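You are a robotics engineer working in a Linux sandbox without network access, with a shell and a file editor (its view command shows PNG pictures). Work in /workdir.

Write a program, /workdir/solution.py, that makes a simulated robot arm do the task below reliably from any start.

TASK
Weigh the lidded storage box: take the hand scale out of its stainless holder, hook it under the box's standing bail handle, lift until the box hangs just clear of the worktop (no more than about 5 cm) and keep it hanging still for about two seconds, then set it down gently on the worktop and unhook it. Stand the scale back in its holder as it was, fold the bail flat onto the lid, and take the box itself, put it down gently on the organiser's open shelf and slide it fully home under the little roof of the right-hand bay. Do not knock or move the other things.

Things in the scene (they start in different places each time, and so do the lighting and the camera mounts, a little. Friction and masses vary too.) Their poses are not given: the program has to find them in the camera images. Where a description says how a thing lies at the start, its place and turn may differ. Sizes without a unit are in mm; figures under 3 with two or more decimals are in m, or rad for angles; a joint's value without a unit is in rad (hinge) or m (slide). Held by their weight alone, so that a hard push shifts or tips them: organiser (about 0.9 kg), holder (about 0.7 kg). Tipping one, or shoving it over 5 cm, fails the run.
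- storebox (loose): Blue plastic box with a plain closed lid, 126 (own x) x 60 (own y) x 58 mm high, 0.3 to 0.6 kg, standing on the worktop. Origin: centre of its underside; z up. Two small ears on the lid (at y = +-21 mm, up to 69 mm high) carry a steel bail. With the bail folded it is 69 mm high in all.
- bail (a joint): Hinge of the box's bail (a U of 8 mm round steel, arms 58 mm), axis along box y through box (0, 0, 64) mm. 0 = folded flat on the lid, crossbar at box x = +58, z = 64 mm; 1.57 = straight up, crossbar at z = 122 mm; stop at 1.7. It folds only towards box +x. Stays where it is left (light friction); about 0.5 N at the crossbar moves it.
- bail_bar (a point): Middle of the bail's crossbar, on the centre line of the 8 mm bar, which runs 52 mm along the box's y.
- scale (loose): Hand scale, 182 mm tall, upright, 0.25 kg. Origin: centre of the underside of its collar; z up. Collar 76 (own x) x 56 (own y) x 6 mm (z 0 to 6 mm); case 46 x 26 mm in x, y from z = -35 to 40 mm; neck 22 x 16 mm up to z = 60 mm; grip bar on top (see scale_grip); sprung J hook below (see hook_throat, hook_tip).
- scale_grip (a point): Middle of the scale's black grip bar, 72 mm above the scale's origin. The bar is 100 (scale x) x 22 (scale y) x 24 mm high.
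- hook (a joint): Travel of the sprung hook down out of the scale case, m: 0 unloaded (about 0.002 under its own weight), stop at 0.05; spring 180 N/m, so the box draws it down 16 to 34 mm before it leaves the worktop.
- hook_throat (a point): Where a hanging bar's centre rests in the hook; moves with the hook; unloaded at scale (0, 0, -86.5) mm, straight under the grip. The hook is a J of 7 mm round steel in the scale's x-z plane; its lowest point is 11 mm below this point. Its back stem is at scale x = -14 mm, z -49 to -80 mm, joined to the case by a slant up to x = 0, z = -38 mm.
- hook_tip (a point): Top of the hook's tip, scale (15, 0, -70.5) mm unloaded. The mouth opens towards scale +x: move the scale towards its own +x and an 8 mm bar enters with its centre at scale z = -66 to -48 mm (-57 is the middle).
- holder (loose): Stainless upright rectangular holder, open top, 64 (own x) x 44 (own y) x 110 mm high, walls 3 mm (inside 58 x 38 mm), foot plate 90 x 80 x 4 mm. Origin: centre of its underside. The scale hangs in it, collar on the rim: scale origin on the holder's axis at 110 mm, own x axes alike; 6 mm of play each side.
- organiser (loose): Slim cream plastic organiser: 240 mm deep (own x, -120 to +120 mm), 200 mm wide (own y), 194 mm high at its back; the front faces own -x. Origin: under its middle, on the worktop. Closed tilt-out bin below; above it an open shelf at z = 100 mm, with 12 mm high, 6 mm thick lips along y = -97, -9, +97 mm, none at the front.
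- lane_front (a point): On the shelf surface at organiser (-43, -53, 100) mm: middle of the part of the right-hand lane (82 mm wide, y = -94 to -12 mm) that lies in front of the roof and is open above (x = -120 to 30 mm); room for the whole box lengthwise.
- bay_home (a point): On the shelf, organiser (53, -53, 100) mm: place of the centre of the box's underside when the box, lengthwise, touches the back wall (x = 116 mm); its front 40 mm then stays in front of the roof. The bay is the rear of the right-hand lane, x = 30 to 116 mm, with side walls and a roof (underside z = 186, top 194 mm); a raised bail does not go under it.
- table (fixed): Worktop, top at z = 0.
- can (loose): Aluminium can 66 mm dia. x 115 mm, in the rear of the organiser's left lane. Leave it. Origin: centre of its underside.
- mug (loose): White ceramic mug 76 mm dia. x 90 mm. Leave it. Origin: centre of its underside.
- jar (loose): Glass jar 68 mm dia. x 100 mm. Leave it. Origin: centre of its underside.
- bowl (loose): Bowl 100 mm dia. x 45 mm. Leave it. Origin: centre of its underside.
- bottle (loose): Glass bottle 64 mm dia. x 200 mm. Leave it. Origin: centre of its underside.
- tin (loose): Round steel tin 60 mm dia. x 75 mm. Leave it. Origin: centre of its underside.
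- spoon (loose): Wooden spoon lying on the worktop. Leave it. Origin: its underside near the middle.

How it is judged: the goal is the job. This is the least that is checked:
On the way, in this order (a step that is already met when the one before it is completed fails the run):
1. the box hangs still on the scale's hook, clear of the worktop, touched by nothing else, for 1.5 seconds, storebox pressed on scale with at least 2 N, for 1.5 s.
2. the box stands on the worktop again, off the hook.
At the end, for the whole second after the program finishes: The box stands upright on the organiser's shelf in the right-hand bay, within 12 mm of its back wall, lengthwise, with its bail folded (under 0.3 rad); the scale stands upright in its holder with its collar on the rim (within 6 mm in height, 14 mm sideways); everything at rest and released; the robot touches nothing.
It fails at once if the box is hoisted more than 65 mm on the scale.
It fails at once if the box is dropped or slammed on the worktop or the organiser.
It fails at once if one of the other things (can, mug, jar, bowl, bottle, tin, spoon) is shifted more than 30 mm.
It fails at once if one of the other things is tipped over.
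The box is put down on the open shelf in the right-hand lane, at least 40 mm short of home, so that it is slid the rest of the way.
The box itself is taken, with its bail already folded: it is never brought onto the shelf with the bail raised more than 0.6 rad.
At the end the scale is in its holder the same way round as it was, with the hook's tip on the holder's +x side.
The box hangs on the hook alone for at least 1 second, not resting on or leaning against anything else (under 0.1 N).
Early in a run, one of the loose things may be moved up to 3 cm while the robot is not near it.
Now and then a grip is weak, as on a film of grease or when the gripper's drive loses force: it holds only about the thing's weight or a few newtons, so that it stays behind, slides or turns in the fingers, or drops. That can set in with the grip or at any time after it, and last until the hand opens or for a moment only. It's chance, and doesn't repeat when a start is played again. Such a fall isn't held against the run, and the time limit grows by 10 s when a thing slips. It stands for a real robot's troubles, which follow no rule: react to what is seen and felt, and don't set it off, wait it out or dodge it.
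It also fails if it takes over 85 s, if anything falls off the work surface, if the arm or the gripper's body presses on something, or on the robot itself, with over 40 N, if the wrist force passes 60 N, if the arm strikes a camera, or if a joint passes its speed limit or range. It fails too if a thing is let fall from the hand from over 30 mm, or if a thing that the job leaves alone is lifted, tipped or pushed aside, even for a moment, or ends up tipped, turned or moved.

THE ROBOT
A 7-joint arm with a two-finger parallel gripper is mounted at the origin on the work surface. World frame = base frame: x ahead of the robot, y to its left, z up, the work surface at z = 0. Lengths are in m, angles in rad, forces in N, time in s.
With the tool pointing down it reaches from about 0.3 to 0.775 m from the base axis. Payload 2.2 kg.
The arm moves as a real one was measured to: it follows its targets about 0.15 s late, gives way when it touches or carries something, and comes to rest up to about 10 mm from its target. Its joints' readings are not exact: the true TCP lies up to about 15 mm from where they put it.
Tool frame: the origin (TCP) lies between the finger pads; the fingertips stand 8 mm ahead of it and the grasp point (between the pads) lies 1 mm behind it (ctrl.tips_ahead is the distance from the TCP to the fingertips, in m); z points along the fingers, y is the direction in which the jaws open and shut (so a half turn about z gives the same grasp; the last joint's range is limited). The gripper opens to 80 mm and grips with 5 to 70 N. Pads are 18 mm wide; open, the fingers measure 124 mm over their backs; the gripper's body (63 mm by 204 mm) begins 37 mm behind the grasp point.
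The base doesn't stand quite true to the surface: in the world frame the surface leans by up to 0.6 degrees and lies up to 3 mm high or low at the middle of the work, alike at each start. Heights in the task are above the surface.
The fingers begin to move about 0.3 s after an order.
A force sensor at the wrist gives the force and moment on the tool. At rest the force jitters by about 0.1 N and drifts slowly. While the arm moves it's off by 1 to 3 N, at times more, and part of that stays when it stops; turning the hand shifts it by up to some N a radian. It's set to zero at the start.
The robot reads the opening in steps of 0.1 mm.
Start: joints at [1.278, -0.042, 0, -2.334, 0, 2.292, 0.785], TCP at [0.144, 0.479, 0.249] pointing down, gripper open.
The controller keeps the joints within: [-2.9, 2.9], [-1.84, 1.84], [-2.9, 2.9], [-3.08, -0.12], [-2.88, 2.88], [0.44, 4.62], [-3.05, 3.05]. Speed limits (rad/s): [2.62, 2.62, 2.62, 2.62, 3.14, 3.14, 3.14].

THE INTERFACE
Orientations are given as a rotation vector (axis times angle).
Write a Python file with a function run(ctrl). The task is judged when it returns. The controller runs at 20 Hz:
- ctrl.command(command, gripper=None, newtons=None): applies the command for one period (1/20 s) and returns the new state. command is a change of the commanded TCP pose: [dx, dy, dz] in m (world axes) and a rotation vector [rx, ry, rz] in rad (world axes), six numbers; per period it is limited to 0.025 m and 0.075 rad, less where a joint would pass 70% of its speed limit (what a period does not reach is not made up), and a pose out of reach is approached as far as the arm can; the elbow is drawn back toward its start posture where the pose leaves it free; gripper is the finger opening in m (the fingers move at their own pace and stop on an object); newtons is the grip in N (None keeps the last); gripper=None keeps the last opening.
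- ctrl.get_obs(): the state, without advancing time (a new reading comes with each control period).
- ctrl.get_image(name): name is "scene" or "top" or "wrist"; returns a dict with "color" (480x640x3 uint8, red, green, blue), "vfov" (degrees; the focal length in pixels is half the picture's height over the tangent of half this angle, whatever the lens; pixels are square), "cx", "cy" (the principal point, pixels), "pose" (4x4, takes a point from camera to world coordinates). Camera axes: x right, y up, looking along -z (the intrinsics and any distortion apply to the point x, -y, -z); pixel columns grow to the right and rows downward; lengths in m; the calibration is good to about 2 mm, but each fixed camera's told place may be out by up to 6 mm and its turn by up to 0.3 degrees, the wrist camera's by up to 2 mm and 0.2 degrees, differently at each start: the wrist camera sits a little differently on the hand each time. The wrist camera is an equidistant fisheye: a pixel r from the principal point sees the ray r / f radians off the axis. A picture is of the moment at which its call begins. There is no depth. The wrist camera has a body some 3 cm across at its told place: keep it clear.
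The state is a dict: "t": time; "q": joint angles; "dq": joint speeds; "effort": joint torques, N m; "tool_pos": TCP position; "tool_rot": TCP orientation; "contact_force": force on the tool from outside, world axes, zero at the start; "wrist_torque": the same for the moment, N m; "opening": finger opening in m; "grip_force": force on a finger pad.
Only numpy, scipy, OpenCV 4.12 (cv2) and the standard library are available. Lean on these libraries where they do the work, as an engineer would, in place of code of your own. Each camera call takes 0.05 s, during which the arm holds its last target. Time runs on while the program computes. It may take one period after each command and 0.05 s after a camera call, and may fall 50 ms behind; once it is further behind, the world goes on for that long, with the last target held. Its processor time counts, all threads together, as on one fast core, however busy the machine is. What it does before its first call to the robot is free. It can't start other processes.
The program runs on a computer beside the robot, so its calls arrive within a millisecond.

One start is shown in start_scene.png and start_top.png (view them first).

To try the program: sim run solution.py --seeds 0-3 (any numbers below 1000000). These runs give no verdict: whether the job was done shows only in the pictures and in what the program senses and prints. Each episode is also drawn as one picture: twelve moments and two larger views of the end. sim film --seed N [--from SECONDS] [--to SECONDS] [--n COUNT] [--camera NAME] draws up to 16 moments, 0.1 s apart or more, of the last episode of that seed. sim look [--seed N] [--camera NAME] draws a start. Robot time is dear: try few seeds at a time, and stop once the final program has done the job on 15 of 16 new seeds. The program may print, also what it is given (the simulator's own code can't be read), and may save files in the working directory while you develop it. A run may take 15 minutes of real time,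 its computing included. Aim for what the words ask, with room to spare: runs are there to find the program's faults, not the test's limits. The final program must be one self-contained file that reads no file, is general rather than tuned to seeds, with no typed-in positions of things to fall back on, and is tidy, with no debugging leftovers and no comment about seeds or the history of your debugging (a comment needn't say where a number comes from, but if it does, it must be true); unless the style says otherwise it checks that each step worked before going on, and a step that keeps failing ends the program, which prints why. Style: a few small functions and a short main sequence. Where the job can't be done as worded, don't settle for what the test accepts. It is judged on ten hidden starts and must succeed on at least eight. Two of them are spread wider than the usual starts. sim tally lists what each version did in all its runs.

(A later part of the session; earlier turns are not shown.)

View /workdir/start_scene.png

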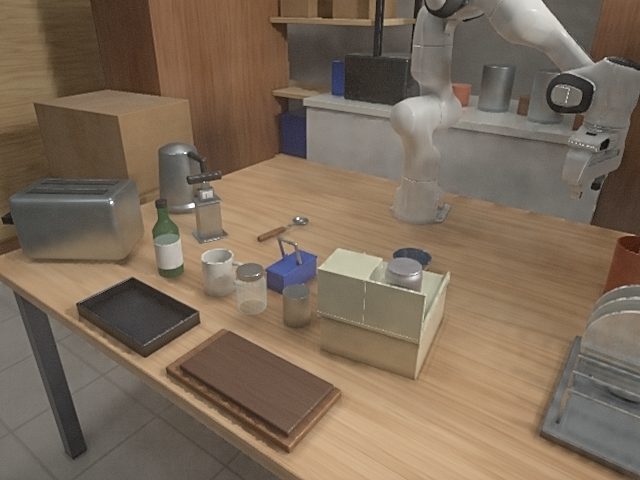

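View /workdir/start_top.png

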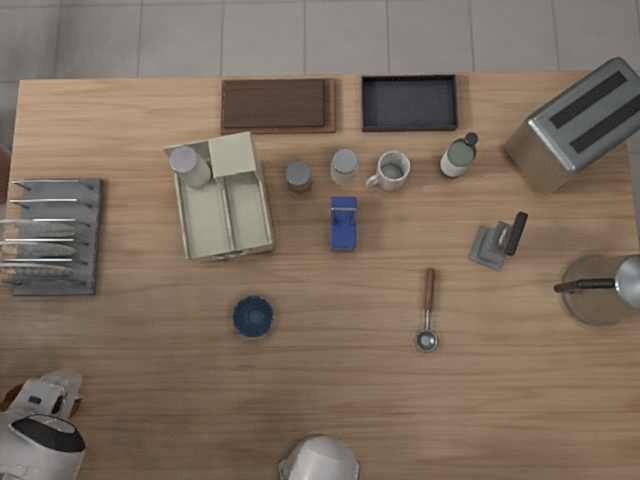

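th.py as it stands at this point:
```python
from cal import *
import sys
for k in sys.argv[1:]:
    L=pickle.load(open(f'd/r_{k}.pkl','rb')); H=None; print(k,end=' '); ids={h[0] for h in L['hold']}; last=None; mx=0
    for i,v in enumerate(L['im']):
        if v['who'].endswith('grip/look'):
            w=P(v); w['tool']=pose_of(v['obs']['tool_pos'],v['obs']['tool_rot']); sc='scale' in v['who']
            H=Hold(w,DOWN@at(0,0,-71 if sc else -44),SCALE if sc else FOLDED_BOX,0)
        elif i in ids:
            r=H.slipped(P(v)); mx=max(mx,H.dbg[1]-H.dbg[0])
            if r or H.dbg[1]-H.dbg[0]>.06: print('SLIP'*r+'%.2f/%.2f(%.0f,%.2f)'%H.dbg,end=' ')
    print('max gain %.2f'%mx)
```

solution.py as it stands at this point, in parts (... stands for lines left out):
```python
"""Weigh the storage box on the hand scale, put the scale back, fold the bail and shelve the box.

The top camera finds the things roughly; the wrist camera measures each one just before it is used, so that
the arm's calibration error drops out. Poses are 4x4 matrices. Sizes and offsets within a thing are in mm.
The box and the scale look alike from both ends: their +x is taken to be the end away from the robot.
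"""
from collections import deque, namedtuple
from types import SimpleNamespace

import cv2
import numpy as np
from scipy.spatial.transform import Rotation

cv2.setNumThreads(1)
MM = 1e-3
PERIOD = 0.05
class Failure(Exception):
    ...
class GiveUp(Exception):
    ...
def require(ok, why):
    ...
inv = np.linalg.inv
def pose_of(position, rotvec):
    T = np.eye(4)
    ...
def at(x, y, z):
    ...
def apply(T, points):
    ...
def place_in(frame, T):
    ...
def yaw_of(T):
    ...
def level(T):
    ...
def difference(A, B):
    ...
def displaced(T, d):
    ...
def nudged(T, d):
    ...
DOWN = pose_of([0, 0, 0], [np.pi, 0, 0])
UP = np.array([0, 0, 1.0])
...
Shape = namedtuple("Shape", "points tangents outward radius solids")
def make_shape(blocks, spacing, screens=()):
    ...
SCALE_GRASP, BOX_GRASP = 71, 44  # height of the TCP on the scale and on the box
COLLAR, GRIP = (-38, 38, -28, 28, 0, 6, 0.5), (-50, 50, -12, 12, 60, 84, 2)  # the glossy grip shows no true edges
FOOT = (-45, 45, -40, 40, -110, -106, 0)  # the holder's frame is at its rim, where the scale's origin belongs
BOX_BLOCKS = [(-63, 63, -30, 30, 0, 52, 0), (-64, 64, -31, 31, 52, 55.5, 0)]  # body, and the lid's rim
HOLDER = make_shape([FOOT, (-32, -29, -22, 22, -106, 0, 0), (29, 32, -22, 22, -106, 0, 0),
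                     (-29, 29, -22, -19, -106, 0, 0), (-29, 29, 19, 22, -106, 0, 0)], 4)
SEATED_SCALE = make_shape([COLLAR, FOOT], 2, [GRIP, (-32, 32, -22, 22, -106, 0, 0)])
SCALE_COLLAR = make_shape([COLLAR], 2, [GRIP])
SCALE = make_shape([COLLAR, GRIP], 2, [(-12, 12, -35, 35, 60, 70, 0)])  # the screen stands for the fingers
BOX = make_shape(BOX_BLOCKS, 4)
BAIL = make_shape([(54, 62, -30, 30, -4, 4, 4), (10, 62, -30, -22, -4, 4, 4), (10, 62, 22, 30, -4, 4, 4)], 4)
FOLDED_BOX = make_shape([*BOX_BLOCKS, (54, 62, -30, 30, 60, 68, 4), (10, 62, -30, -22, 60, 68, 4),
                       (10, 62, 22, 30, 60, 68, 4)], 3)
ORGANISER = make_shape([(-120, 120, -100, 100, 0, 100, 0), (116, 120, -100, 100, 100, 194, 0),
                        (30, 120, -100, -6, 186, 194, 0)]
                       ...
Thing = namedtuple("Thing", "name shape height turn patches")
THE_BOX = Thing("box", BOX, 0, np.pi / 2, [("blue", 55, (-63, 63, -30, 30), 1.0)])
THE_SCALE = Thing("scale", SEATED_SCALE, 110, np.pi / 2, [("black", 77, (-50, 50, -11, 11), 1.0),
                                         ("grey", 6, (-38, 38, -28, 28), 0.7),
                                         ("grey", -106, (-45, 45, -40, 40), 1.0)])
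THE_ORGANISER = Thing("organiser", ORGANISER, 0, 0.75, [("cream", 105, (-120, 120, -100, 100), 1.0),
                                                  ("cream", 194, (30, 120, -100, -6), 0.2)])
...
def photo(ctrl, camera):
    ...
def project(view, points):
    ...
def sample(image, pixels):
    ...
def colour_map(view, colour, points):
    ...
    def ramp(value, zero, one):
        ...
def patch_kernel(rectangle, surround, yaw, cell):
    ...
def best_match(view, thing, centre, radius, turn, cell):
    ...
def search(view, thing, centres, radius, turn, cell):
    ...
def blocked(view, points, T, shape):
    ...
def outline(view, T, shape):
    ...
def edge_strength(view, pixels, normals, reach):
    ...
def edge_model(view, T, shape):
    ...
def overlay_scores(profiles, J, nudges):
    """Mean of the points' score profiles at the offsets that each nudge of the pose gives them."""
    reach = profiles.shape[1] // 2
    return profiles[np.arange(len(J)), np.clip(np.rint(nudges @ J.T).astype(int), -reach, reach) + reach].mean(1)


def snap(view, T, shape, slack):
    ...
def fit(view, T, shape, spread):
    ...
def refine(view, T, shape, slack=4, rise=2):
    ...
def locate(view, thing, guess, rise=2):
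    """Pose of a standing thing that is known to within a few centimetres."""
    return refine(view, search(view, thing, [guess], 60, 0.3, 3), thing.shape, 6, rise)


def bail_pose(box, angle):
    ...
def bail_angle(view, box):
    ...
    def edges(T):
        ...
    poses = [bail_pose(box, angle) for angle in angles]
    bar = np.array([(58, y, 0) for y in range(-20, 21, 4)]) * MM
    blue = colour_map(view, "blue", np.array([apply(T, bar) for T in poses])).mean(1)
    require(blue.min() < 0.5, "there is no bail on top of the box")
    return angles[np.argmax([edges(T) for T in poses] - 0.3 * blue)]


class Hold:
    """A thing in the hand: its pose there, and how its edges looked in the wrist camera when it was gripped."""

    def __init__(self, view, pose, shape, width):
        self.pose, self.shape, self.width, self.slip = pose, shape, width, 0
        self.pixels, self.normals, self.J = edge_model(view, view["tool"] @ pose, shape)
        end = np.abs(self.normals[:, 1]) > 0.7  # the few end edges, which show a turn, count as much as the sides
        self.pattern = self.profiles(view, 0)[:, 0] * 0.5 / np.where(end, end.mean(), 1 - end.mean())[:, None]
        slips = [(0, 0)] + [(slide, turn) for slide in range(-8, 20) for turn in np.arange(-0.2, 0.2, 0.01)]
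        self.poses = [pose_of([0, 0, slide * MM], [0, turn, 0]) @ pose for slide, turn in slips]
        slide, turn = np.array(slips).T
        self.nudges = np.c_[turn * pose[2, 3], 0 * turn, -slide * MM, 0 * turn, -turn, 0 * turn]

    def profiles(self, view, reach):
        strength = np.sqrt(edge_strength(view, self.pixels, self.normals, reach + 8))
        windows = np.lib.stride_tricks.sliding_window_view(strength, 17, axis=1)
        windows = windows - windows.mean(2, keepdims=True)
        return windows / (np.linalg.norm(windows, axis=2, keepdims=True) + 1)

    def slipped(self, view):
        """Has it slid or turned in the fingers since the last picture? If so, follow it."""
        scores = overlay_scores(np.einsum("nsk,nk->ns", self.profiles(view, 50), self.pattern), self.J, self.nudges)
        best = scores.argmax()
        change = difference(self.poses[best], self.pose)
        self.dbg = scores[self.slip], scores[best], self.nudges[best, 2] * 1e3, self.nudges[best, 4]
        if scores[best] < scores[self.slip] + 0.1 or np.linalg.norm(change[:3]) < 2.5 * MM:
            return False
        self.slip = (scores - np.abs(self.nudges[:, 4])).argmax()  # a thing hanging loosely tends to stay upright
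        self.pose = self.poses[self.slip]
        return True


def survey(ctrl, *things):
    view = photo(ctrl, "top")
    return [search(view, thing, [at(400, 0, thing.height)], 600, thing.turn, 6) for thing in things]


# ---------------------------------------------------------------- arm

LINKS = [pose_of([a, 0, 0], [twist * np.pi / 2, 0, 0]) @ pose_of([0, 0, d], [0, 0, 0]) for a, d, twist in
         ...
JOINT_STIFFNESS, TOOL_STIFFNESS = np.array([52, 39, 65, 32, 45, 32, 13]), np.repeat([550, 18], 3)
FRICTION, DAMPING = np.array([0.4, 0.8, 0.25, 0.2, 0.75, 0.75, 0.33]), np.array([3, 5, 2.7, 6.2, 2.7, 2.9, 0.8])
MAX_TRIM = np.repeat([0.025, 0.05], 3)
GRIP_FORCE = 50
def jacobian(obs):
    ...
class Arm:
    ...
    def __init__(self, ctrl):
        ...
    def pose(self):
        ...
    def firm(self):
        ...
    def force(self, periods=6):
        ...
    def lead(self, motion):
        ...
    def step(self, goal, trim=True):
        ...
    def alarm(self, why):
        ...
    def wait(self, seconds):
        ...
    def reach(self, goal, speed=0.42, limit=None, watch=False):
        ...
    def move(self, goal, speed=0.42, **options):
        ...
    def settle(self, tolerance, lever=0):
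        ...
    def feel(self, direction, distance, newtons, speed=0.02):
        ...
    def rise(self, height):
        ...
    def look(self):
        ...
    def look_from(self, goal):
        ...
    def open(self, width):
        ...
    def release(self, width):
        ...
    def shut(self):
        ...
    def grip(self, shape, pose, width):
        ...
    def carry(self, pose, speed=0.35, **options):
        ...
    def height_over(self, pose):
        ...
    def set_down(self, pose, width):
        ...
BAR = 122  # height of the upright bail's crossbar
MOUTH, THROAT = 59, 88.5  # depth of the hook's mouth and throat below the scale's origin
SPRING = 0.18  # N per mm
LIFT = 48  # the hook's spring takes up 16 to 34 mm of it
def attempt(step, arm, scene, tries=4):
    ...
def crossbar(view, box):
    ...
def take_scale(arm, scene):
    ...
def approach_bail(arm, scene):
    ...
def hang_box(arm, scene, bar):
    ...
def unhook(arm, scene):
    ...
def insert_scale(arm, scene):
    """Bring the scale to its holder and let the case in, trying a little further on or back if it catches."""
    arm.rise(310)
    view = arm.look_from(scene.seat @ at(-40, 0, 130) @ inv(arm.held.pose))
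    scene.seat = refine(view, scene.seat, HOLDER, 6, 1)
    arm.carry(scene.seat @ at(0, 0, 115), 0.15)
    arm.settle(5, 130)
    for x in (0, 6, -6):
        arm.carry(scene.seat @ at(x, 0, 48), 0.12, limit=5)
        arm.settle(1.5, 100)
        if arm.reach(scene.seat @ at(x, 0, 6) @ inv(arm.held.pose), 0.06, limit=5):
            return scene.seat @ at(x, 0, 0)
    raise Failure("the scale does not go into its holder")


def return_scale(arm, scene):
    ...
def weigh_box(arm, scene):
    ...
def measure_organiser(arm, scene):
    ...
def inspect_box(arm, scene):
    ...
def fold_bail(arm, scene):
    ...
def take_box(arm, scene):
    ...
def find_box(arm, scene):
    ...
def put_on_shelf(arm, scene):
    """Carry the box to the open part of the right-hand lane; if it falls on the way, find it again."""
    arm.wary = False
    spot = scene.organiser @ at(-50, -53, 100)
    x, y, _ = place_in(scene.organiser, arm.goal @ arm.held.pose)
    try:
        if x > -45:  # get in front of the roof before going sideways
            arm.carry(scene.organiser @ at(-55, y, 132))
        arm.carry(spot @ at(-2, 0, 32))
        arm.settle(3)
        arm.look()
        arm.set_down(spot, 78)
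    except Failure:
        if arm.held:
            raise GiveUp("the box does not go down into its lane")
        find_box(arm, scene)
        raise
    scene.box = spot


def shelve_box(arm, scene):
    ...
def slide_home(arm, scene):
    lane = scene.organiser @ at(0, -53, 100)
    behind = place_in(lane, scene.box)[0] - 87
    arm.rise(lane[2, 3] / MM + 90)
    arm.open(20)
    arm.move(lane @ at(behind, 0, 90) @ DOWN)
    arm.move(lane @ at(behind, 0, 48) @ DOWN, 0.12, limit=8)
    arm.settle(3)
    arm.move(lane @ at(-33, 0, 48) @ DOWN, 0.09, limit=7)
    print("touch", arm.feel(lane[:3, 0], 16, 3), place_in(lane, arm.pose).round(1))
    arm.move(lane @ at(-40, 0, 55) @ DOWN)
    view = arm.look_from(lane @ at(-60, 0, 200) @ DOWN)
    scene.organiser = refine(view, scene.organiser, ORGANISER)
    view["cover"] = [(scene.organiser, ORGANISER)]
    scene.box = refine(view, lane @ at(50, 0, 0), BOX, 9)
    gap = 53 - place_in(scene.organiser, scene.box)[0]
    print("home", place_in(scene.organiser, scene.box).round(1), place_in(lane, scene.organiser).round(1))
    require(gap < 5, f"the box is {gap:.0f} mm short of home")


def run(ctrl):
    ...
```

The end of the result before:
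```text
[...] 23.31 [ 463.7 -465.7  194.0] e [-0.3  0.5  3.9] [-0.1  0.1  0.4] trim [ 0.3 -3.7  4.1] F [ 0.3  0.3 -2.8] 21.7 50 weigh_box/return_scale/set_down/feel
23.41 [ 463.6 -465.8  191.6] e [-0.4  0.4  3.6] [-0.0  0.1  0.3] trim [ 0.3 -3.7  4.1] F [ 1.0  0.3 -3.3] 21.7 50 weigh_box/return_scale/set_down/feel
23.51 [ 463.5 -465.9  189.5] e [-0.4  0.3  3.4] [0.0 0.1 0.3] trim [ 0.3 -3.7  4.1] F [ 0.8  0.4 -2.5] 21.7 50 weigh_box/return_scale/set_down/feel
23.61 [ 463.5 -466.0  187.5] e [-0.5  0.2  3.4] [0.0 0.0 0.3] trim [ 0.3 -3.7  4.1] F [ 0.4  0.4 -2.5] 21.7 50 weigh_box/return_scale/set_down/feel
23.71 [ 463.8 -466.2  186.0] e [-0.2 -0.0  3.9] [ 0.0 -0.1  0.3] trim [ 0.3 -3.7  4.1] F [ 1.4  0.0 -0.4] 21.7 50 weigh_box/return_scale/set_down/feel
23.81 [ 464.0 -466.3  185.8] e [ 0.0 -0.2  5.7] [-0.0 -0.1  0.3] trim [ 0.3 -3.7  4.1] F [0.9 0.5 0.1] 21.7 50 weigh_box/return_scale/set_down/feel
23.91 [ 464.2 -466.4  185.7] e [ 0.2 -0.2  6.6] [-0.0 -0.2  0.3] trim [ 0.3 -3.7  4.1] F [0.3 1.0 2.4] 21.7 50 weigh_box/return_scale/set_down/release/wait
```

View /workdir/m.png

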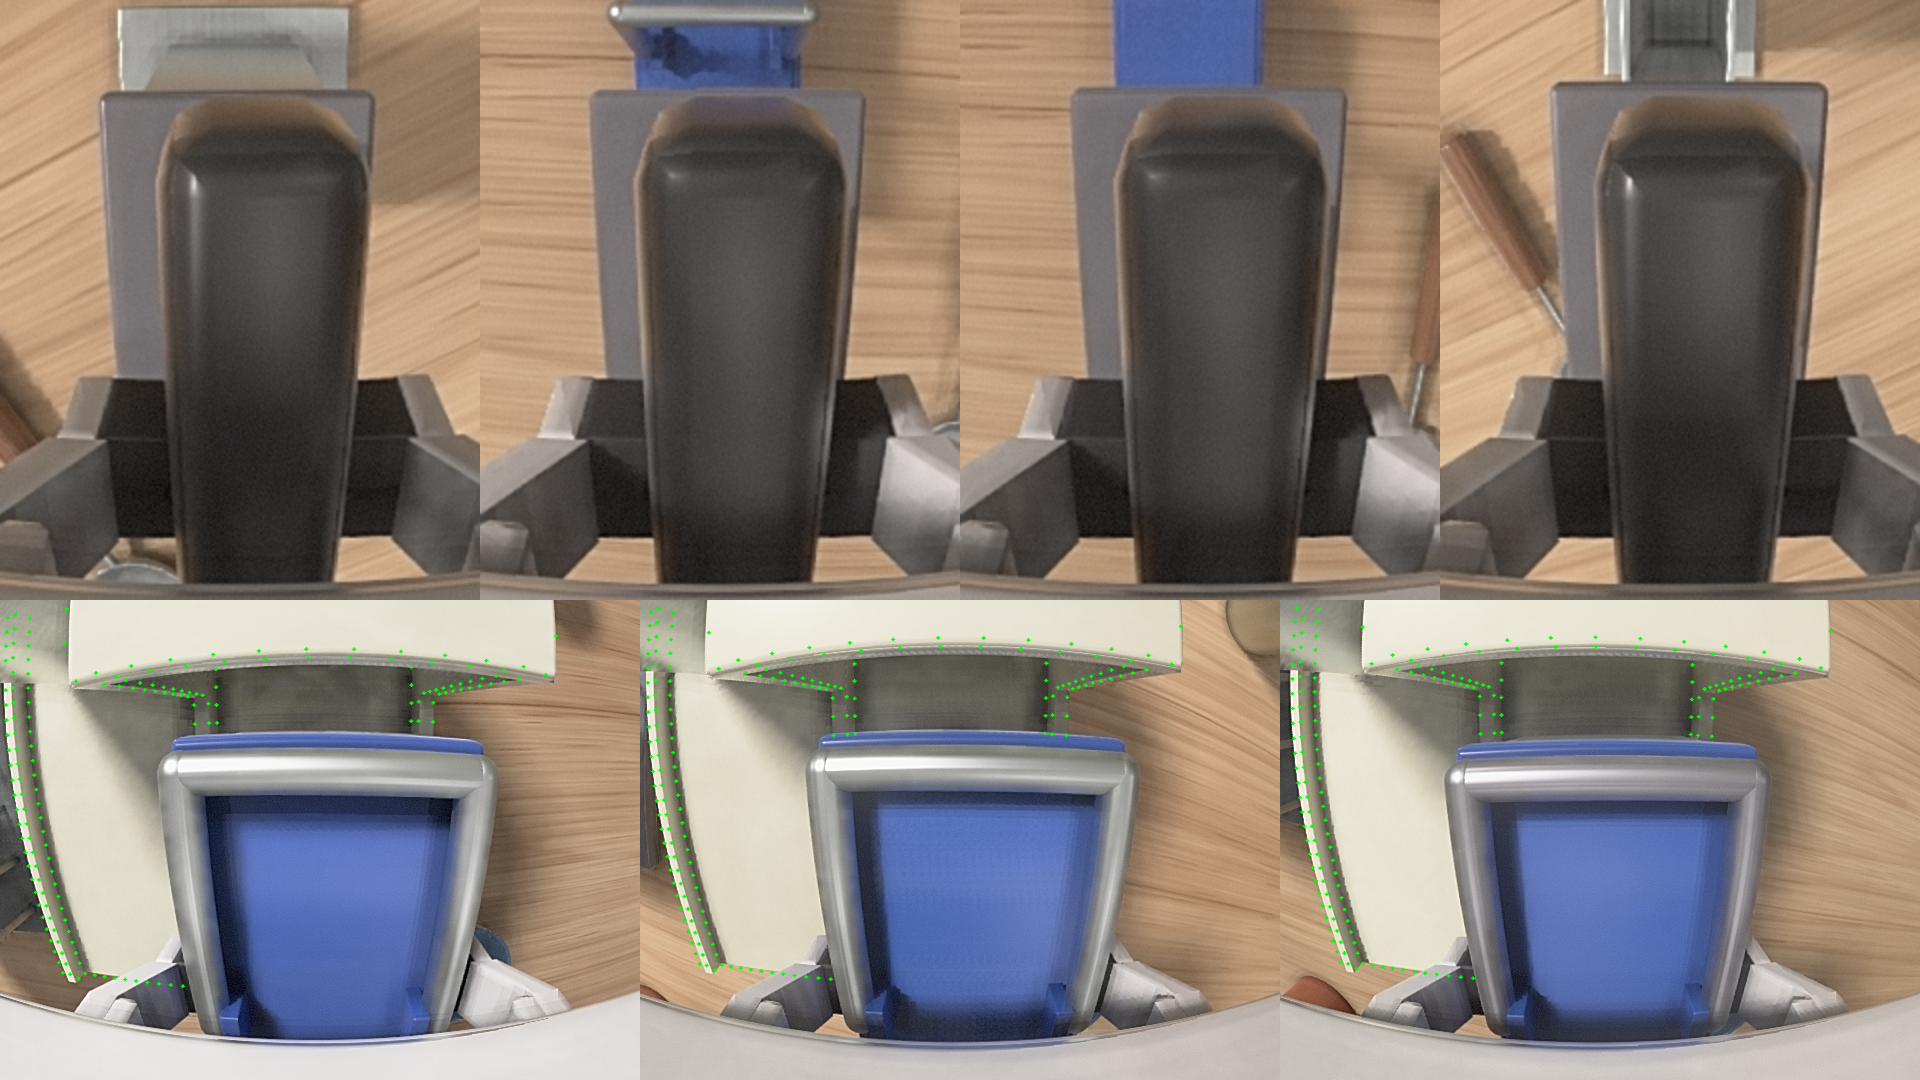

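```bash
cd /workdir; python3 - <<'E'
import re
s=open('solution.py').read()
def rep(a,b,n=1):
    global s
    assert s.count(a)>=1,a
    s=s.replace(a,b)
a=s.index("class Hold"); b=s.index("def survey")
s=s[:a]+'''class Hold:
    """A thing in the hand: its pose there, and how its edges looked in the wrist camera when it was gripped."""

    SLIDES, TURNS, ROLLS = np.arange(-8, 20) * MM, np.arange(-12, 13) * 0.0125, np.arange(-4, 5) * 0.0125

    def __init__(self, view, pose, shape, width):
        self.pose = self.gripped = pose
        self.shape, self.width, self.slip = shape, width, (8, 12)  # the places of zero in SLIDES and TURNS
        self.pixels, self.normals, self.J = edge_model(view, view["tool"] @ pose, shape)
        end = np.abs(self.normals[:, 1]) > 0.7  # the few end edges, which show a turn, count as much as the sides
        self.pattern = self.profiles(view, 0)[:, 0] * 0.5 / np.where(end, end.mean(), 1 - end.mean())[:, None]
        slide, turn, roll = np.meshgrid(self.SLIDES, self.TURNS, self.ROLLS, indexing="ij")
        self.nudges = np.stack([turn * pose[2, 3], roll * pose[2, 3], -slide, roll, -turn, 0 * roll], -1)

    def profiles(self, view, reach):
        strength = np.sqrt(edge_strength(view, self.pixels, self.normals, reach + 8))
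        windows = np.lib.stride_tricks.sliding_window_view(strength, 17, axis=1)
        windows = windows - windows.mean(2, keepdims=True)
        return windows / (np.linalg.norm(windows, axis=2, keepdims=True) + 1)

    def slipped(self, view):
        """Has it slid or turned in the fingers? If so, follow it. A roll is only the pads squaring it."""
        likeness = np.einsum("nsk,nk->ns", self.profiles(view, 50), self.pattern)
        scores = overlay_scores(likeness, self.J, self.nudges).max(2)
        best = np.unravel_index((scores - 0.5 * np.abs(self.TURNS)).argmax(), scores.shape)
        pose = pose_of([0, 0, self.SLIDES[best[0]]], [0, self.TURNS[best[1]], 0]) @ self.gripped
        self.dbg = scores[self.slip], scores[best], self.SLIDES[best[0]] * 1e3, self.TURNS[best[1]]
        if scores[best] < scores[self.slip] + 0.1 or np.linalg.norm(place_in(self.pose, pose)) < 2.5:
            return False
        self.slip, self.pose = best, pose
        return True


'''+s[b:]
rep("    return profiles[np.arange(len(J)), np.clip(np.rint(nudges @ J.T).astype(int), -reach, reach) + reach].mean(1)","    return profiles[np.arange(len(J)), np.clip(np.rint(nudges @ J.T).astype(int), -reach, reach) + reach].mean(-1)")
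rep("[guess], 60,","[guess], 75,")
rep("from collections import deque, namedtuple\n","from collections import deque, namedtuple\nfrom contextlib import suppress\n")
rep('''    spot = scene.organiser @ at(-50, -53, 100)
    x, y''','''    x, y''')
rep('''        arm.carry(spot @ at(-2, 0, 32))
        arm.settle(3)
        arm.look()
        arm.set_down(spot, 78)
''','''        arm.carry(scene.organiser @ LANE @ at(-53, 0, 32))
        arm.settle(3)
        view = arm.look()
        with suppress(Failure):  # the box hides much of it; the earlier measurement will do as well
            scene.organiser = refine(view, scene.organiser, ORGANISER, 6, 1)
        scene.box = scene.organiser @ LANE @ at(-48, 0, 0)
        arm.set_down(scene.box, 78)
''')
rep("        raise\n    scene.box = spot\n","        raise\n")
rep("scene.organiser @ at(0, -53, 100)","scene.organiser @ LANE")
rep("LIFT = 48","LANE, HOME = at(0, -53, 100), 53  # the right-hand lane on the organiser, and the box's end place along it\nLIFT = 48")
rep('''    arm.move(lane @ at(-33, 0, 48) @ DOWN, 0.09, limit=7)
    print("touch", arm.feel(lane[:3, 0], 16, 3), place_in(lane, arm.pose).round(1))
''','''    arm.move(lane @ at(-31, 0, 48) @ DOWN, 0.09, limit=7)
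    print("push", arm.feel(lane[:3, 0], -16 - place_in(lane, arm.pose)[0], 3), place_in(lane, arm.pose).round(1))
''')
rep("gap = 53 -","gap = HOME -"); rep("lane @ at(50, 0, 0), BOX, 9","lane @ at(HOME - 4, 0, 0), BOX, 9")
rep('''    for x in (0, 6, -6):
        arm.carry(scene.seat @ at(x, 0, 48), 0.12, limit=5)''','''    for x, y in ((0, 0), (0, 4), (6, 0), (-6, 0), (0, -4)):
        aim = scene.seat @ at(x, y, 0)
        arm.carry(aim @ at(0, 0, 48), 0.12, limit=5)''')
rep("scene.seat @ at(x, 0, 6)","aim @ at(0, 0, 6)"); rep("return scene.seat @ at(x, 0, 0)","return aim"); rep("a little further on or back","a little to each side")
open('solution.py','w').write(s)
E
OPENBLAS_NUM_THREADS=1 python3 th.py 7dad a932 9272 fef5 9e0d d976 e356 1bad afc6 0c3f 703d cfcb 71ca a9b6 254a eb99; cat solution.py
```

```text
7dad max gain 0.00
a932 max gain 0.01
9272 max gain 0.00
fef5 max gain 0.00
9e0d max gain 0.00
d976 max gain 0.00
e356 max gain 0.00
1bad SLIP-0.00/0.27(3,0.04) max gain 0.27
afc6 max gain 0.00
0c3f 0.37/0.44(1,0.01) 0.38/0.45(1,0.01) SLIP0.16/0.37(4,0.01) max gain 0.21
703d max gain 0.00
cfcb max gain 0.01
71ca max gain 0.01
a9b6 max gain 0.00
254a max gain 0.00
eb99 max gain 0.00
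"""Weigh the storage box on the hand scale, put the scale back, fold the bail and shelve the box.

The top camera finds the things roughly; the wrist camera measures each one just before it is used, so that
the arm's calibration error drops out. Poses are 4x4 matrices. Sizes and offsets within a thing are in mm.
The box and the scale look alike from both ends: their +x is taken to be the end away from the robot.
"""
from collections import deque, namedtuple
from contextlib import suppress
from types import SimpleNamespace

import cv2
import numpy as np
from scipy.spatial.transform import Rotation

cv2.setNumThreads(1)
MM = 1e-3
PERIOD = 0.05


class Failure(Exception):
    """A step did not work."""


class GiveUp(Exception):
    """A step keeps failing."""


def require(ok, why):
    if not ok:
        raise Failure(why)


# ---------------------------------------------------------------- poses

inv = np.linalg.inv


def pose_of(position, rotvec):
    T = np.eye(4)
    T[:3, :3], T[:3, 3] = cv2.Rodrigues(np.array(rotvec, float))[0], position
    return T


def at(x, y, z):
    return pose_of(np.array([x, y, z]) * MM, [0, 0, 0])


def apply(T, points):
    return points @ T[:3, :3].T + T[:3, 3]


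def place_in(frame, T):
    """Position of T in a frame, in mm."""
    return (inv(frame) @ T)[:3, 3] / MM


def yaw_of(T):
    return np.arctan2(T[1, 0], T[0, 0])


def level(T):
    return pose_of(T[:3, 3], [0, 0, yaw_of(T)])


def difference(A, B):
    """Shift and turn, in world axes, that take B to A."""
    return np.r_[A[:3, 3] - B[:3, 3], Rotation.from_matrix(A[:3, :3] @ B[:3, :3].T).as_rotvec()]


def displaced(T, d):
    moved = pose_of(T[:3, 3] + d[:3], d[3:])
    moved[:3, :3] = moved[:3, :3] @ T[:3, :3]
    return moved


def nudged(T, d):
    """T shifted and turned in its own axes."""
    return T @ pose_of(d[:3], d[3:])


DOWN = pose_of([0, 0, 0], [np.pi, 0, 0])
UP = np.array([0, 0, 1.0])

# ---------------------------------------------------------------- shapes

Shape = namedtuple("Shape", "points tangents outward radius solids")


def make_shape(blocks, spacing, screens=()):
    """Edge points of a union of blocks, each (x0, x1, y0, y1, z0, z1, radius of rounding); screens only hide."""
    table = np.array([*blocks, *screens], float)
    radii = table[:, 6]
    cores = table[:, :6].reshape(-1, 3, 2) + radii[:, None, None] * [1, -1]
    corners = [(i, j) for i in (0, 1) for j in (0, 1)]
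    rows = []
    for core, radius in zip(cores[:len(blocks)], radii):
        for a, b, c in ((0, 1, 2), (1, 2, 0), (2, 0, 1)):
            sides = np.array([(2 * i - 1) * np.eye(3)[b] + (2 * j - 1) * np.eye(3)[c] for i, j in corners])
            for (i, j), outward in zip(corners, sides):
                for s in np.linspace(*core[a], int(np.ptp(core[a]) / spacing) + 2)[1:-1]:
                    point = np.roll([s, core[b, i], core[c, j]], a)
                    around = (point + 0.1 * sides)[:, None]
                    filled = ((around > cores[..., 0]) & (around < cores[..., 1])).all(-1).any(-1).sum()
                    if radius or filled % 2:
                        rows.append((point * MM, np.eye(3)[a], outward, radius * MM))
    solids = (cores + (0.6 * radii[:, None, None] - 0.1) * [-1, 1]) * MM
    return Shape(*map(np.array, zip(*rows)), solids)


SCALE_GRASP, BOX_GRASP = 71, 44  # height of the TCP on the scale and on the box
COLLAR, GRIP = (-38, 38, -28, 28, 0, 6, 0.5), (-50, 50, -12, 12, 60, 84, 2)  # the glossy grip shows no true edges
FOOT = (-45, 45, -40, 40, -110, -106, 0)  # the holder's frame is at its rim, where the scale's origin belongs
BOX_BLOCKS = [(-63, 63, -30, 30, 0, 52, 0), (-64, 64, -31, 31, 52, 55.5, 0)]  # body, and the lid's rim
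HOLDER = make_shape([FOOT, (-32, -29, -22, 22, -106, 0, 0), (29, 32, -22, 22, -106, 0, 0),
                     (-29, 29, -22, -19, -106, 0, 0), (-29, 29, 19, 22, -106, 0, 0)], 4)
SEATED_SCALE = make_shape([COLLAR, FOOT], 2, [GRIP, (-32, 32, -22, 22, -106, 0, 0)])
SCALE_COLLAR = make_shape([COLLAR], 2, [GRIP])
SCALE = make_shape([COLLAR, GRIP], 2, [(-12, 12, -35, 35, 60, 70, 0)])  # the screen stands for the fingers
BOX = make_shape(BOX_BLOCKS, 4)
BAIL = make_shape([(54, 62, -30, 30, -4, 4, 4), (10, 62, -30, -22, -4, 4, 4), (10, 62, 22, 30, -4, 4, 4)], 4)
FOLDED_BOX = make_shape([*BOX_BLOCKS, (54, 62, -30, 30, 60, 68, 4), (10, 62, -30, -22, 60, 68, 4),
                       (10, 62, 22, 30, 60, 68, 4)], 3)
ORGANISER = make_shape([(-120, 120, -100, 100, 0, 100, 0), (116, 120, -100, 100, 100, 194, 0),
                        (30, 120, -100, -6, 186, 194, 0)]
                       + [(-120, 120, y - 3, y + 3, 100, 112, 0) for y in (-97, -9, 97)]
                       + [(30, 120, y - 3, y + 3, 112, 186, 0) for y in (-97, -9)], 8)

# How a thing looks from above: level patches (colour, z, rectangle, weight against that colour around it).
Thing = namedtuple("Thing", "name shape height turn patches")
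THE_BOX = Thing("box", BOX, 0, np.pi / 2, [("blue", 55, (-63, 63, -30, 30), 1.0)])
THE_SCALE = Thing("scale", SEATED_SCALE, 110, np.pi / 2, [("black", 77, (-50, 50, -11, 11), 1.0),
                                         ("grey", 6, (-38, 38, -28, 28), 0.7),
                                         ("grey", -106, (-45, 45, -40, 40), 1.0)])
THE_ORGANISER = Thing("organiser", ORGANISER, 0, 0.75, [("cream", 105, (-120, 120, -100, 100), 1.0),
                                                  ("cream", 194, (30, 120, -100, -6), 0.2)])

# ---------------------------------------------------------------- vision


def photo(ctrl, camera):
    view = dict(ctrl.get_image(camera), fisheye=camera == "wrist", cover=[])
    lab = cv2.cvtColor(view["color"], cv2.COLOR_RGB2LAB).astype(np.float32)
    view["lab"] = cv2.GaussianBlur(lab, (0, 0), 0.8) * np.float32([0.5, 1, 1])
    return view


def project(view, points):
    c = apply(inv(view["pose"]), points) * [1, -1, -1]
    r = np.hypot(c[..., 0], c[..., 1]) + 1e-9
    gain = np.arctan2(r, c[..., 2]) / r if view["fisheye"] else 1 / c[..., 2]
    focal = 240 / np.tan(np.radians(view["vfov"]) / 2)
    return c[..., :2] * focal * gain[..., None] + [view["cx"], view["cy"]]


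def sample(image, pixels):
    return cv2.remap(image, pixels.astype(np.float32), None, cv2.INTER_LINEAR, borderMode=cv2.BORDER_REPLICATE)


def colour_map(view, colour, points):
    """How well the picture shows a colour at world points, 0 to 1, judged against the worktop's wood."""
    def ramp(value, zero, one):
        return np.clip((value - zero) / (one - zero), 0, 1)

    coarse = view["color"][::8, ::8] + 1.0
    light, wood = np.median(coarse[..., 1]), np.percentile(coarse[..., 0] / coarse[..., 1], 65)
    r, g, b = cv2.split(sample(cv2.blur(view["color"], (3, 3)), project(view, points)) + np.float32(1))
    if colour == "blue":
        return ramp((b + r - 2 * g) / b, 0.03, 0.15) * ramp(b / r, 1.1, 1.4)
    if colour == "black":
        return ramp(np.maximum(r, b) / light, 0.85, 0.55)
    if colour == "grey":
        return ramp(np.abs(r - b) / g, 0.3, 0.15)
    return ramp(r / g / wood, 0.95, 0.89) * ramp(g / b, 1.04, 1.1) * ramp(g / light, 0.5, 0.7)


def patch_kernel(rectangle, surround, yaw, cell):
    x0, x1, y0, y1 = rectangle
    n = int((np.hypot(max(-x0, x1), max(-y0, y1)) + 20) / cell)
    u, v = np.mgrid[-n:n + 1, -n:n + 1] * cell
    x, y = u * np.cos(yaw) + v * np.sin(yaw), v * np.cos(yaw) - u * np.sin(yaw)
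    outside = np.max([x0 - x, x - x1, y0 - y, y - y1], axis=0)
    inside, ring = np.clip(0.5 - outside / cell, 0, 1), (outside > cell) & (outside < 20)
    return (inside / inside.sum() - surround * ring / ring.sum()).astype(np.float32)


def best_match(view, thing, centre, radius, turn, cell):
    """Score and pose of the best match of a thing's colour patches within a radius (mm) and a turn (rad) of a level pose."""
    steps = np.arange(-radius - 160, radius + 160, cell)
    x, y = np.meshgrid(steps, steps, indexing="ij")
    planes = []
    for colour, z, _, _ in thing.patches:
        points = apply(centre, np.dstack([x, y, np.full_like(x, z)]) * MM)
        planes.append(colour_map(view, colour, points).astype(np.float32))
        for hider in view["cover"]:
            planes[-1][blocked(view, points.reshape(-1, 3), *hider).reshape(x.shape)] = 0.5
    places = apply(centre, np.dstack([x, y, 0 * x]) * MM)
    allowed = (np.hypot(x, y) < radius) & (np.hypot(places[..., 0], places[..., 1]) < 0.79)
    matches = []
    for yaw in np.linspace(-turn, turn, 2 * int(turn / (0.02 * cell)) + 1):
        parts = [cv2.filter2D(plane, -1, patch_kernel(*patch[2:], yaw, cell))
                 for plane, patch in zip(planes, thing.patches)]
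        score = allowed * np.prod(np.maximum(parts, 0), axis=0) ** (1 / len(parts))
        best = np.unravel_index(score.argmax(), score.shape)
        matches.append((score[best], pose_of(places[best], [0, 0, yaw_of(centre) + yaw])))
    return max(matches, key=lambda match: match[0])


def search(view, thing, centres, radius, turn, cell):
    score, T = max((best_match(view, thing, centre, radius, turn, cell) for centre in centres), key=lambda m: m[0])
    require(score > 0.4, f"the {thing.name} is not to be seen")
    return T


def blocked(view, points, T, shape):
    """Which world points does a shape at T hide?"""
    start = apply(inv(T), points)
    ray = apply(inv(T), view["pose"][:3, 3]) - start + 1e-9
    t = (shape.solids - start[:, None, :, None]) / ray[:, None, :, None]
    enter, leave = t.min(-1).max(-1), t.max(-1).min(-1)
    return ((enter < leave) & (leave > 0)).any(-1)


def outline(view, T, shape):
    """The visible edge points of a shape at T, in its own frame, with their pixels and edge normals."""
    side = np.cross(shape.tangents, apply(inv(T), view["pose"][:3, 3]) - shape.points)
    side *= np.sign((side * shape.outward).sum(1, keepdims=True)) / np.linalg.norm(side, axis=1, keepdims=True)
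    points = shape.points + shape.radius[:, None] * side
    pixels = project(view, apply(T, points))
    along = project(view, apply(T, points + MM * shape.tangents)) - pixels
    keep = (shape.radius == 0) | (side * shape.outward >= 0).all(1)
    keep &= ((pixels > 5) & (pixels < [635, 400])).all(1)  # the hand fills the rows below
    for hider in ((T, shape), *view["cover"]):
        keep[keep] = ~blocked(view, apply(T, points[keep]), *hider)
    require(keep.any(), "a thing is out of the wrist camera's view")
    return points[keep], pixels[keep], (along[:, ::-1] * [1, -1] / np.linalg.norm(along, axis=1)[:, None])[keep]


def edge_strength(view, pixels, normals, reach):
    """Colour gradient across each edge point, at offsets from -reach to reach pixels."""
    line = pixels[:, None] + np.arange(-reach - 1, reach + 2)[:, None] * normals[:, None]
    colours = sum(sample(view["lab"], line + k * (normals[:, ::-1] * [1, -1])[:, None]) for k in (-2, 0, 2)) / 3
    return np.linalg.norm(colours[:, 2:] - colours[:, :-2], axis=2)


def edge_model(view, T, shape):
    """The outline's pixels and normals, and how far each of the six pose parameters moves it along them."""
    points, pixels, normals = outline(view, T, shape)
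    moved = [project(view, apply(nudged(T, d), points)) - pixels for d in np.eye(6) * 1e-4]
    return pixels, normals, (np.array(moved) * normals).sum(2).T / 1e-4


def overlay_scores(profiles, J, nudges):
    """Mean of the points' score profiles at the offsets that each nudge of the pose gives them."""
    reach = profiles.shape[1] // 2
    return profiles[np.arange(len(J)), np.clip(np.rint(nudges @ J.T).astype(int), -reach, reach) + reach].mean(-1)


def snap(view, T, shape, slack):
    """Grid search, within the slack in each pose parameter, for the best overlay on the picture's edges."""
    pixels, normals, J = edge_model(view, T, shape)
    strength = edge_strength(view, pixels, normals, 50) ** 2
    profiles = cv2.blur(cv2.dilate(strength / (strength + 64), np.ones((1, 3))), (3, 1))
    nudges = np.stack(np.meshgrid(*[np.linspace(-s, s, 7 if s else 1) for s in slack]), -1).reshape(-1, 6)
    return nudged(T, nudges[overlay_scores(profiles, J, nudges).argmax()])


def fit(view, T, shape, spread):
    """Robust fit of a shape to the nearest edges: its pose, and the share of the outline that was found."""
    total = np.zeros(6)
    for reach in (8, 5, 3, 2):
        pixels, normals, J = edge_model(view, T, shape)
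        strength = edge_strength(view, pixels, normals, reach + 1)
        offsets, middle = np.arange(-reach, reach + 1), strength[:, 1:-1]
        peaks = (middle >= strength[:, :-2]) & (middle > strength[:, 2:])
        k = (peaks * middle * np.exp(-0.5 * (offsets / reach) ** 2)).argmax(1)
        before, top, after = (strength[np.arange(len(k)), k + i] for i in range(3))
        error = offsets[k] + np.clip(0.5 * (before - after) / (before - 2 * top + after - 1e-6), -0.5, 0.5)
        weight, d = peaks.any(1) * top ** 2 / (top ** 2 + 36), np.zeros(6)
        for _ in range(4):
            w = 0.3 * weight / (1 + (3 * (error - J @ d) / reach) ** 2)
            d = np.linalg.solve(J.T * w @ J + np.diag(spread ** -2), J.T * w @ error - total / spread ** 2)
        T, total = nudged(T, d), total + d
    return T, np.mean(weight * (np.abs(error - J @ d) < 1.5))


def refine(view, T, shape, slack=4, rise=2):
    """Pose of a standing thing that is known to within the slack sideways and the rise in height (mm)."""
    for share in (1, 0.4):
        T = snap(view, T, shape, np.array([slack, slack, rise, 0, 0, 7 * slack]) * share * MM)
    T, found = fit(view, T, shape, np.array([0.01, 0.01, rise * MM / 2, 0.005, 0.005, 0.1]))
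    require(found > 0.25, f"only {found:.0%} of a thing's outline is where it should be")
    return level(T)


def locate(view, thing, guess, rise=2):
    """Pose of a standing thing that is known to within a few centimetres."""
    return refine(view, search(view, thing, [guess], 75, 0.3, 3), thing.shape, 6, rise)


def bail_pose(box, angle):
    return box @ pose_of([0, 0, 64 * MM], [0, -angle, 0])


def bail_angle(view, box):
    """The angle at which the bail's outline lies on edges and its crossbar does not show the lid's blue."""
    def edges(T):
        strength = edge_strength(view, *outline(view, T, BAIL)[1:], 1).max(1)
        return np.mean(strength / (strength + 12))

    angles = np.arange(0, 1.75, 0.025)
    poses = [bail_pose(box, angle) for angle in angles]
    bar = np.array([(58, y, 0) for y in range(-20, 21, 4)]) * MM
    blue = colour_map(view, "blue", np.array([apply(T, bar) for T in poses])).mean(1)
    require(blue.min() < 0.5, "there is no bail on top of the box")
< truncated lines 331-446 >
...       raise Failure(why)

    def wait(self, seconds):
        for _ in range(round(seconds / PERIOD)):
            self.step(self.goal, trim=False)

    def reach(self, goal, speed=0.42, limit=None, watch=False):
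        """Straight move with a peak speed, which may watch the hold; False if it met the limit (N) and backed off."""
        start, d, base = self.goal, difference(goal, self.goal), self.force()
        length, angle = np.linalg.norm(d[:3]), np.linalg.norm(d[3:])
        speed = min(speed, 1.2 * np.linalg.norm(start[:2, 3] + d[:2] / 2))  # near the base, joint 1 sets the pace
        seconds = max(1.5 * length / speed, 1.5 * angle / 1.3, np.sqrt(6 * length / 1.3), 0.2)
        for n, u in enumerate(np.linspace(0, 1, int(np.ceil(seconds / PERIOD)) + 1)[1:]):
            self.step(displaced(start, d * u * u * (3 - 2 * u)))
            if limit and (base - self.force(2)) @ d[:3] > limit * length:
                self.goal = self.pose
                self.reach(start)
                return False
            if watch and n % 2:
                self.look()
        return True

    def move(self, goal, speed=0.42, **options):
        require(self.reach(goal, speed, **options), "something is in the way")

    def settle(self, tolerance, lever=0):
        """Wait, 0.8 s at most, until the point a lever ahead of the TCP is within the tolerance (mm)."""
        for n in range(16):
            self.step(self.goal)
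            error = place_in(self.goal @ at(0, 0, lever), self.pose @ at(0, 0, lever))
            if n >= 3 and np.linalg.norm(error) < tolerance:
                return

    def feel(self, direction, distance, newtons, speed=0.02):
        """Creep along a direction for a distance (mm); True as soon as the resistance has grown by newtons."""
        start, base = self.pose, self.force()
        for _ in range(int((distance + 10) * MM / speed / PERIOD)):
            self.step(displaced(self.goal, np.r_[direction, 0, 0, 0] * speed * PERIOD), trim=False)
            if (base - self.force(2)) @ direction > newtons:
                return True
            if difference(self.pose, start)[:3] @ direction > distance * MM:
                break
        return False

    def rise(self, height):
        if self.goal[2, 3] < (height - 2) * MM:
            self.move(at(0, 0, height - self.goal[2, 3] / MM) @ self.goal)

    def look(self):
        """A wrist picture. The held thing is checked in it, and hides what lies behind it."""
        view = photo(self.ctrl, "wrist")
        view["tool"], self.obs = view["pose"] @ self.hand_eye, self.ctrl.get_obs()
        if self.held:
            if self.held.slipped(view):
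                self.alarm("the thing has moved in the fingers")
            view["cover"] = [(view["tool"] @ self.held.pose, self.held.shape)]
        return view

    def look_from(self, goal):
        self.move(goal)
        self.wait(0.3)
        return self.look()

    def open(self, width):
        self.held, self.wary, self.fingers = None, False, dict(gripper=width * MM, newtons=GRIP_FORCE)

    def release(self, width):
        """Open, and wait until the fingers are nearly there."""
        self.open(width)
        for _ in range(30):
            if self.obs["opening"] > (width - 8) * MM:
                return
            self.wait(PERIOD)

    def shut(self):
        """Close, and wait until the fingers have stopped."""
        self.open(0)
        for n in range(35):
            before = self.obs["opening"]
            if before < 0.002:
                return
            self.wait(PERIOD)
            if n > 8 and before - self.obs["opening"] < 0.0002:
                return

    def grip(self, shape, pose, width):
        """Close on a thing of a width (mm) that stands at a pose."""
        self.shut()
        self.wait(0.1)
        if abs(self.obs["opening"] / MM - width) > 2.5 or not self.firm:
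            self.release(78)
            raise Failure("the fingers did not close flat and firmly")
        held = inv(self.pose) @ pose
        held = displaced(held, difference(DOWN, held) * [0, 1, 0, 1, 0, 1])  # the pads centre and square it
        self.held, self.wary = Hold(self.look(), held, shape, self.obs["opening"]), True

    def carry(self, pose, speed=0.35, **options):
        """Bring the held thing to a pose."""
        self.move(pose @ inv(self.held.pose), speed, **options)

    def height_over(self, pose):
        return place_in(pose, self.pose @ self.held.pose)[2]

    def set_down(self, pose, width):
        """Lower the held thing onto its place below, by touch for the last millimetres, and let go."""
        self.wary = False
        if self.height_over(pose) > 12:
            self.carry(pose @ at(0, 0, 6), 0.06, limit=6)
        self.wait(0.15)
        touched = self.feel(-UP, self.height_over(pose) + (7 if self.firm else 0), 3)
        print("touch", touched, place_in(pose, self.pose @ self.held.pose).round(1))
        self.release(width)


# ---------------------------------------------------------------- the job

BAR = 122  # height of the upright bail's crossbar
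MOUTH, THROAT = 59, 88.5  # depth of the hook's mouth and throat below the scale's origin
SPRING = 0.18  # N per mm
LANE, HOME = at(0, -53, 100), 53  # the right-hand lane on the organiser, and the box's end place along it
LIFT = 48  # the hook's spring takes up 16 to 34 mm of it


def attempt(step, arm, scene, tries=4):
    for _ in range(tries):
        try:
            return step(arm, scene)
        except Failure as why:
            print(f"{step.__name__}: {why}")
    raise GiveUp(f"{step.__name__} failed {tries} times")


def crossbar(view, box):
    return place_in(box, bail_pose(box, bail_angle(view, box)) @ at(58, 0, 0))


def take_scale(arm, scene):
    arm.rise(280)
    arm.open(55)
    scene.seat = locate(arm.look_from(scene.seat @ at(-10, 0, 170) @ DOWN), THE_SCALE, scene.seat, 12)
    arm.move(scene.seat @ at(0, 0, 115) @ DOWN, 0.15)
    arm.settle(3)
    scene.seat = refine(arm.look(), scene.seat, SEATED_SCALE, 3, 4)
    arm.move(scene.seat @ at(0, 0, SCALE_GRASP) @ DOWN, 0.08, limit=8)
    arm.settle(1.2)
    arm.grip(SCALE, scene.seat, 22)
    arm.carry(scene.seat @ at(0, 0, 40), 0.12)
    arm.wait(0.15)
    arm.look()
    arm.carry(scene.seat @ at(0, 0, 135), 0.2)


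def approach_bail(arm, scene):
    """Hold the hook's mouth level with the crossbar, a little short of it; return the crossbar's place."""
    view = arm.look_from(scene.box @ at(-85, 0, 245) @ inv(arm.held.pose))
    scene.box = locate(view, THE_BOX, scene.box, 12)
    x, _, z = crossbar(view, scene.box)
    arm.carry(scene.box @ at(x - 50, 0, z + MOUTH), 0.15, limit=5)
    arm.settle(3, 130)
    view = arm.look()
    scene.box = refine(view, scene.box, BOX, 8)
    return crossbar(view, scene.box)


def hang_box(arm, scene, bar):
    arm.carry(scene.box @ at(bar[0], 0, bar[2] + MOUTH), 0.07)
    arm.settle(2, 130)
    arm.wait(0.15)
    tare = arm.force()[2]
    arm.carry(scene.box @ at(0, 0, BAR + THROAT), 0.06)
    arm.carry(scene.box @ at(0, 0, BAR + THROAT + LIFT), 0.035, watch=True)
    arm.settle(2)
    for _ in range(5):
        arm.wait(0.4)
        view = arm.look()
    weight = tare - arm.force()[2]
    require(weight > 1.8, "the box is not on the hook")
    height = place_in(scene.box, refine(view, scene.box @ at(0, 0, LIFT - weight / SPRING), BOX, 6, 9))[2]
    require(height > 6, "the box is not clear of the worktop")
    arm.wary = False
    print(f"the box weighs {weight / 9.81:.2f} kg, hanging {height:.0f} mm above the worktop")


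def unhook(arm, scene):
    """Set the box down, if it hangs, and draw the hook out from under the bail."""
    require(arm.held, "the scale has fallen")
    arm.wary = False
    if place_in(scene.box, arm.goal @ arm.held.pose)[2] > BAR + THROAT + 12:
        arm.carry(scene.box @ at(0, 0, BAR + THROAT + 5), 0.05)
    arm.look()
    arm.carry(scene.box @ at(0, 0, BAR + MOUTH), 0.08)
    arm.settle(2, 130)
    arm.carry(scene.box @ at(-50, 0, BAR + MOUTH), 0.1)
    arm.wait(0.2)
    view = arm.look()
    scene.box = locate(view, THE_BOX, scene.box, 1)
    gap = crossbar(view, scene.box)[0] - place_in(scene.box, arm.pose @ arm.held.pose)[0]
    require(gap > 28, "the hook is still under the bail")


def insert_scale(arm, scene):
    """Bring the scale to its holder and let the case in, trying a little to each side if it catches."""
    arm.rise(310)
    view = arm.look_from(scene.seat @ at(-40, 0, 130) @ inv(arm.held.pose))
    scene.seat = refine(view, scene.seat, HOLDER, 6, 1)
    arm.carry(scene.seat @ at(0, 0, 115), 0.15)
    arm.settle(5, 130)
    for x, y in ((0, 0), (0, 4), (6, 0), (-6, 0), (0, -4)):
        aim = scene.seat @ at(x, y, 0)
        arm.carry(aim @ at(0, 0, 48), 0.12, limit=5)
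        arm.settle(1.5, 100)
        if arm.reach(aim @ at(0, 0, 6) @ inv(arm.held.pose), 0.06, limit=5):
            return aim
    raise Failure("the scale does not go into its holder")


def return_scale(arm, scene):
    arm.wary = False
    if arm.held:
        inside = (np.abs(place_in(scene.seat, arm.goal @ arm.held.pose)) < [15, 15, 100]).all()
        arm.set_down(scene.seat if inside else insert_scale(arm, scene), 48)
    view = arm.look_from(scene.seat @ at(-10, 0, 170) @ DOWN)
    error = place_in(scene.seat, refine(view, search(view, THE_SCALE, [scene.seat], 30, 0.2, 3), SCALE_COLLAR))
    print("seated", error.round(1))
    require(np.hypot(*error[:2]) < 12 and abs(error[2]) < 6, "the scale is not seated in its holder")


def weigh_box(arm, scene):
    """Whatever goes wrong, the scale goes back into its holder, ready for a fresh grip."""
    try:
        take_scale(arm, scene)
        bar = approach_bail(arm, scene)
        try:
            hang_box(arm, scene, bar)
        finally:
            attempt(unhook, arm, scene, 2)
    finally:
        attempt(return_scale, arm, scene)


def measure_organiser(arm, scene):
    arm.rise(280)
    arm.open(0)
    view = arm.look_from(scene.organiser @ at(-50, -30, 320) @ DOWN)
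    scene.organiser = locate(view, THE_ORGANISER, scene.organiser, 12)


def inspect_box(arm, scene):
    """Measure the box from above and return the bail's angle."""
    if np.hypot(*place_in(scene.box, arm.goal)[:2]) > 80:
        arm.rise(240)
        arm.move(at(0, 0, 240 - scene.box[2, 3] / MM) @ scene.box @ at(-45, 0, 0) @ DOWN)
    view = arm.look_from(scene.box @ at(-45, 0, 160) @ DOWN)
    scene.box = locate(view, THE_BOX, scene.box)
    angle = bail_angle(view, scene.box)
    if angle < 0.3:
        scene.box = refine(view, scene.box, FOLDED_BOX, 4, 0.3)
    return angle


def fold_bail(arm, scene):
    """Tip the bail over with the fingertips' front edge, then follow its arc down with their underside."""
    angle = inspect_box(arm, scene)
    if angle < 0.16:
        return
    arm.shut()
    if angle > 1:
        arm.move(scene.box @ at(-30, 0, 124) @ DOWN, 0.15)
        arm.settle(2)
        arm.move(scene.box @ at(27, 0, 124) @ DOWN, 0.1)
    else:
        arm.move(scene.box @ at(58 * np.cos(angle), 0, 140) @ DOWN)
    for stage in (0.6, 0.15):
        if stage < angle:
            arm.move(scene.box @ at(58 * np.cos(stage) - 2, 0, 75 + 58 * np.sin(stage)) @ DOWN, 0.09)
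    arm.wait(0.15)
    print("fold", round(angle, 2), arm.feel(-UP, 12, 3), place_in(scene.box, arm.pose).round(1))
    arm.move(scene.box @ at(45, 0, 135) @ DOWN)
    arm.open(78)
    before = scene.box
    view = arm.look_from(scene.box @ at(5, 0, 135) @ DOWN)
    scene.box = refine(view, scene.box, FOLDED_BOX, 5, 0.3)
    print("bail", bail_angle(view, scene.box), place_in(before, scene.box).round(1))
    require(bail_angle(view, scene.box) < 0.16, "the bail is not flat")


def take_box(arm, scene):
    arm.release(78)
    arm.move(scene.box @ at(0, 0, BOX_GRASP) @ DOWN, 0.13, limit=8)
    arm.settle(2)
    arm.grip(FOLDED_BOX, scene.box, 60)
    try:
        arm.carry(scene.box @ at(0, 0, 20), 0.08)
        arm.wait(0.15)
        arm.look()
        arm.carry(at(0, 0, 132 - place_in(scene.organiser, scene.box)[2]) @ scene.box, 0.2)
    except Failure:
        if arm.held:
            arm.set_down(scene.box, 78)
        raise


def find_box(arm, scene):
    """Find the box somewhere below the hand, on the worktop or on the shelf."""
    below = level(arm.goal @ DOWN)
    arm.rise(330)
    view = arm.look_from(arm.goal @ at(-30, 0, 0))
    floors = [at(0, 0, z - below[2, 3] / MM) @ below for z in scene.organiser[2, 3] / MM + np.array([0, 100])]
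    scene.box = refine(view, search(view, THE_BOX, floors, 150, 0.9, 4), FOLDED_BOX, 6, 6)


def put_on_shelf(arm, scene):
    """Carry the box to the open part of the right-hand lane; if it falls on the way, find it again."""
    arm.wary = False
    x, y, _ = place_in(scene.organiser, arm.goal @ arm.held.pose)
    try:
        if x > -45:  # get in front of the roof before going sideways
            arm.carry(scene.organiser @ at(-55, y, 132))
        arm.carry(scene.organiser @ LANE @ at(-53, 0, 32))
        arm.settle(3)
        view = arm.look()
        with suppress(Failure):  # the box hides much of it; the earlier measurement will do as well
            scene.organiser = refine(view, scene.organiser, ORGANISER, 6, 1)
        scene.box = scene.organiser @ LANE @ at(-48, 0, 0)
        arm.set_down(scene.box, 78)
    except Failure:
        if arm.held:
            raise GiveUp("the box does not go down into its lane")
        find_box(arm, scene)
        raise


def shelve_box(arm, scene):
    attempt(fold_bail, arm, scene)
    take_box(arm, scene)
    put_on_shelf(arm, scene)


def slide_home(arm, scene):
    lane = scene.organiser @ LANE
    behind = place_in(lane, scene.box)[0] - 87
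    arm.rise(lane[2, 3] / MM + 90)
    arm.open(20)
    arm.move(lane @ at(behind, 0, 90) @ DOWN)
    arm.move(lane @ at(behind, 0, 48) @ DOWN, 0.12, limit=8)
    arm.settle(3)
    arm.move(lane @ at(-31, 0, 48) @ DOWN, 0.09, limit=7)
    print("push", arm.feel(lane[:3, 0], -16 - place_in(lane, arm.pose)[0], 3), place_in(lane, arm.pose).round(1))
    arm.move(lane @ at(-40, 0, 55) @ DOWN)
    view = arm.look_from(lane @ at(-60, 0, 200) @ DOWN)
    scene.organiser = refine(view, scene.organiser, ORGANISER)
    view["cover"] = [(scene.organiser, ORGANISER)]
    scene.box = refine(view, lane @ at(HOME - 4, 0, 0), BOX, 9)
    gap = HOME - place_in(scene.organiser, scene.box)[0]
    print("home", place_in(scene.organiser, scene.box).round(1), place_in(lane, scene.organiser).round(1))
    require(gap < 5, f"the box is {gap:.0f} mm short of home")


def run(ctrl):
    try:
        box, seat, organiser = survey(ctrl, THE_BOX, THE_SCALE, THE_ORGANISER)
        arm, scene = Arm(ctrl), SimpleNamespace(box=box, seat=seat, organiser=organiser)
        for step in (weigh_box, measure_organiser, shelve_box, slide_home):
            attempt(step, arm, scene)
        print("done")
    except (Failure, GiveUp) as why:
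        print(f"stopped: {why}")
```

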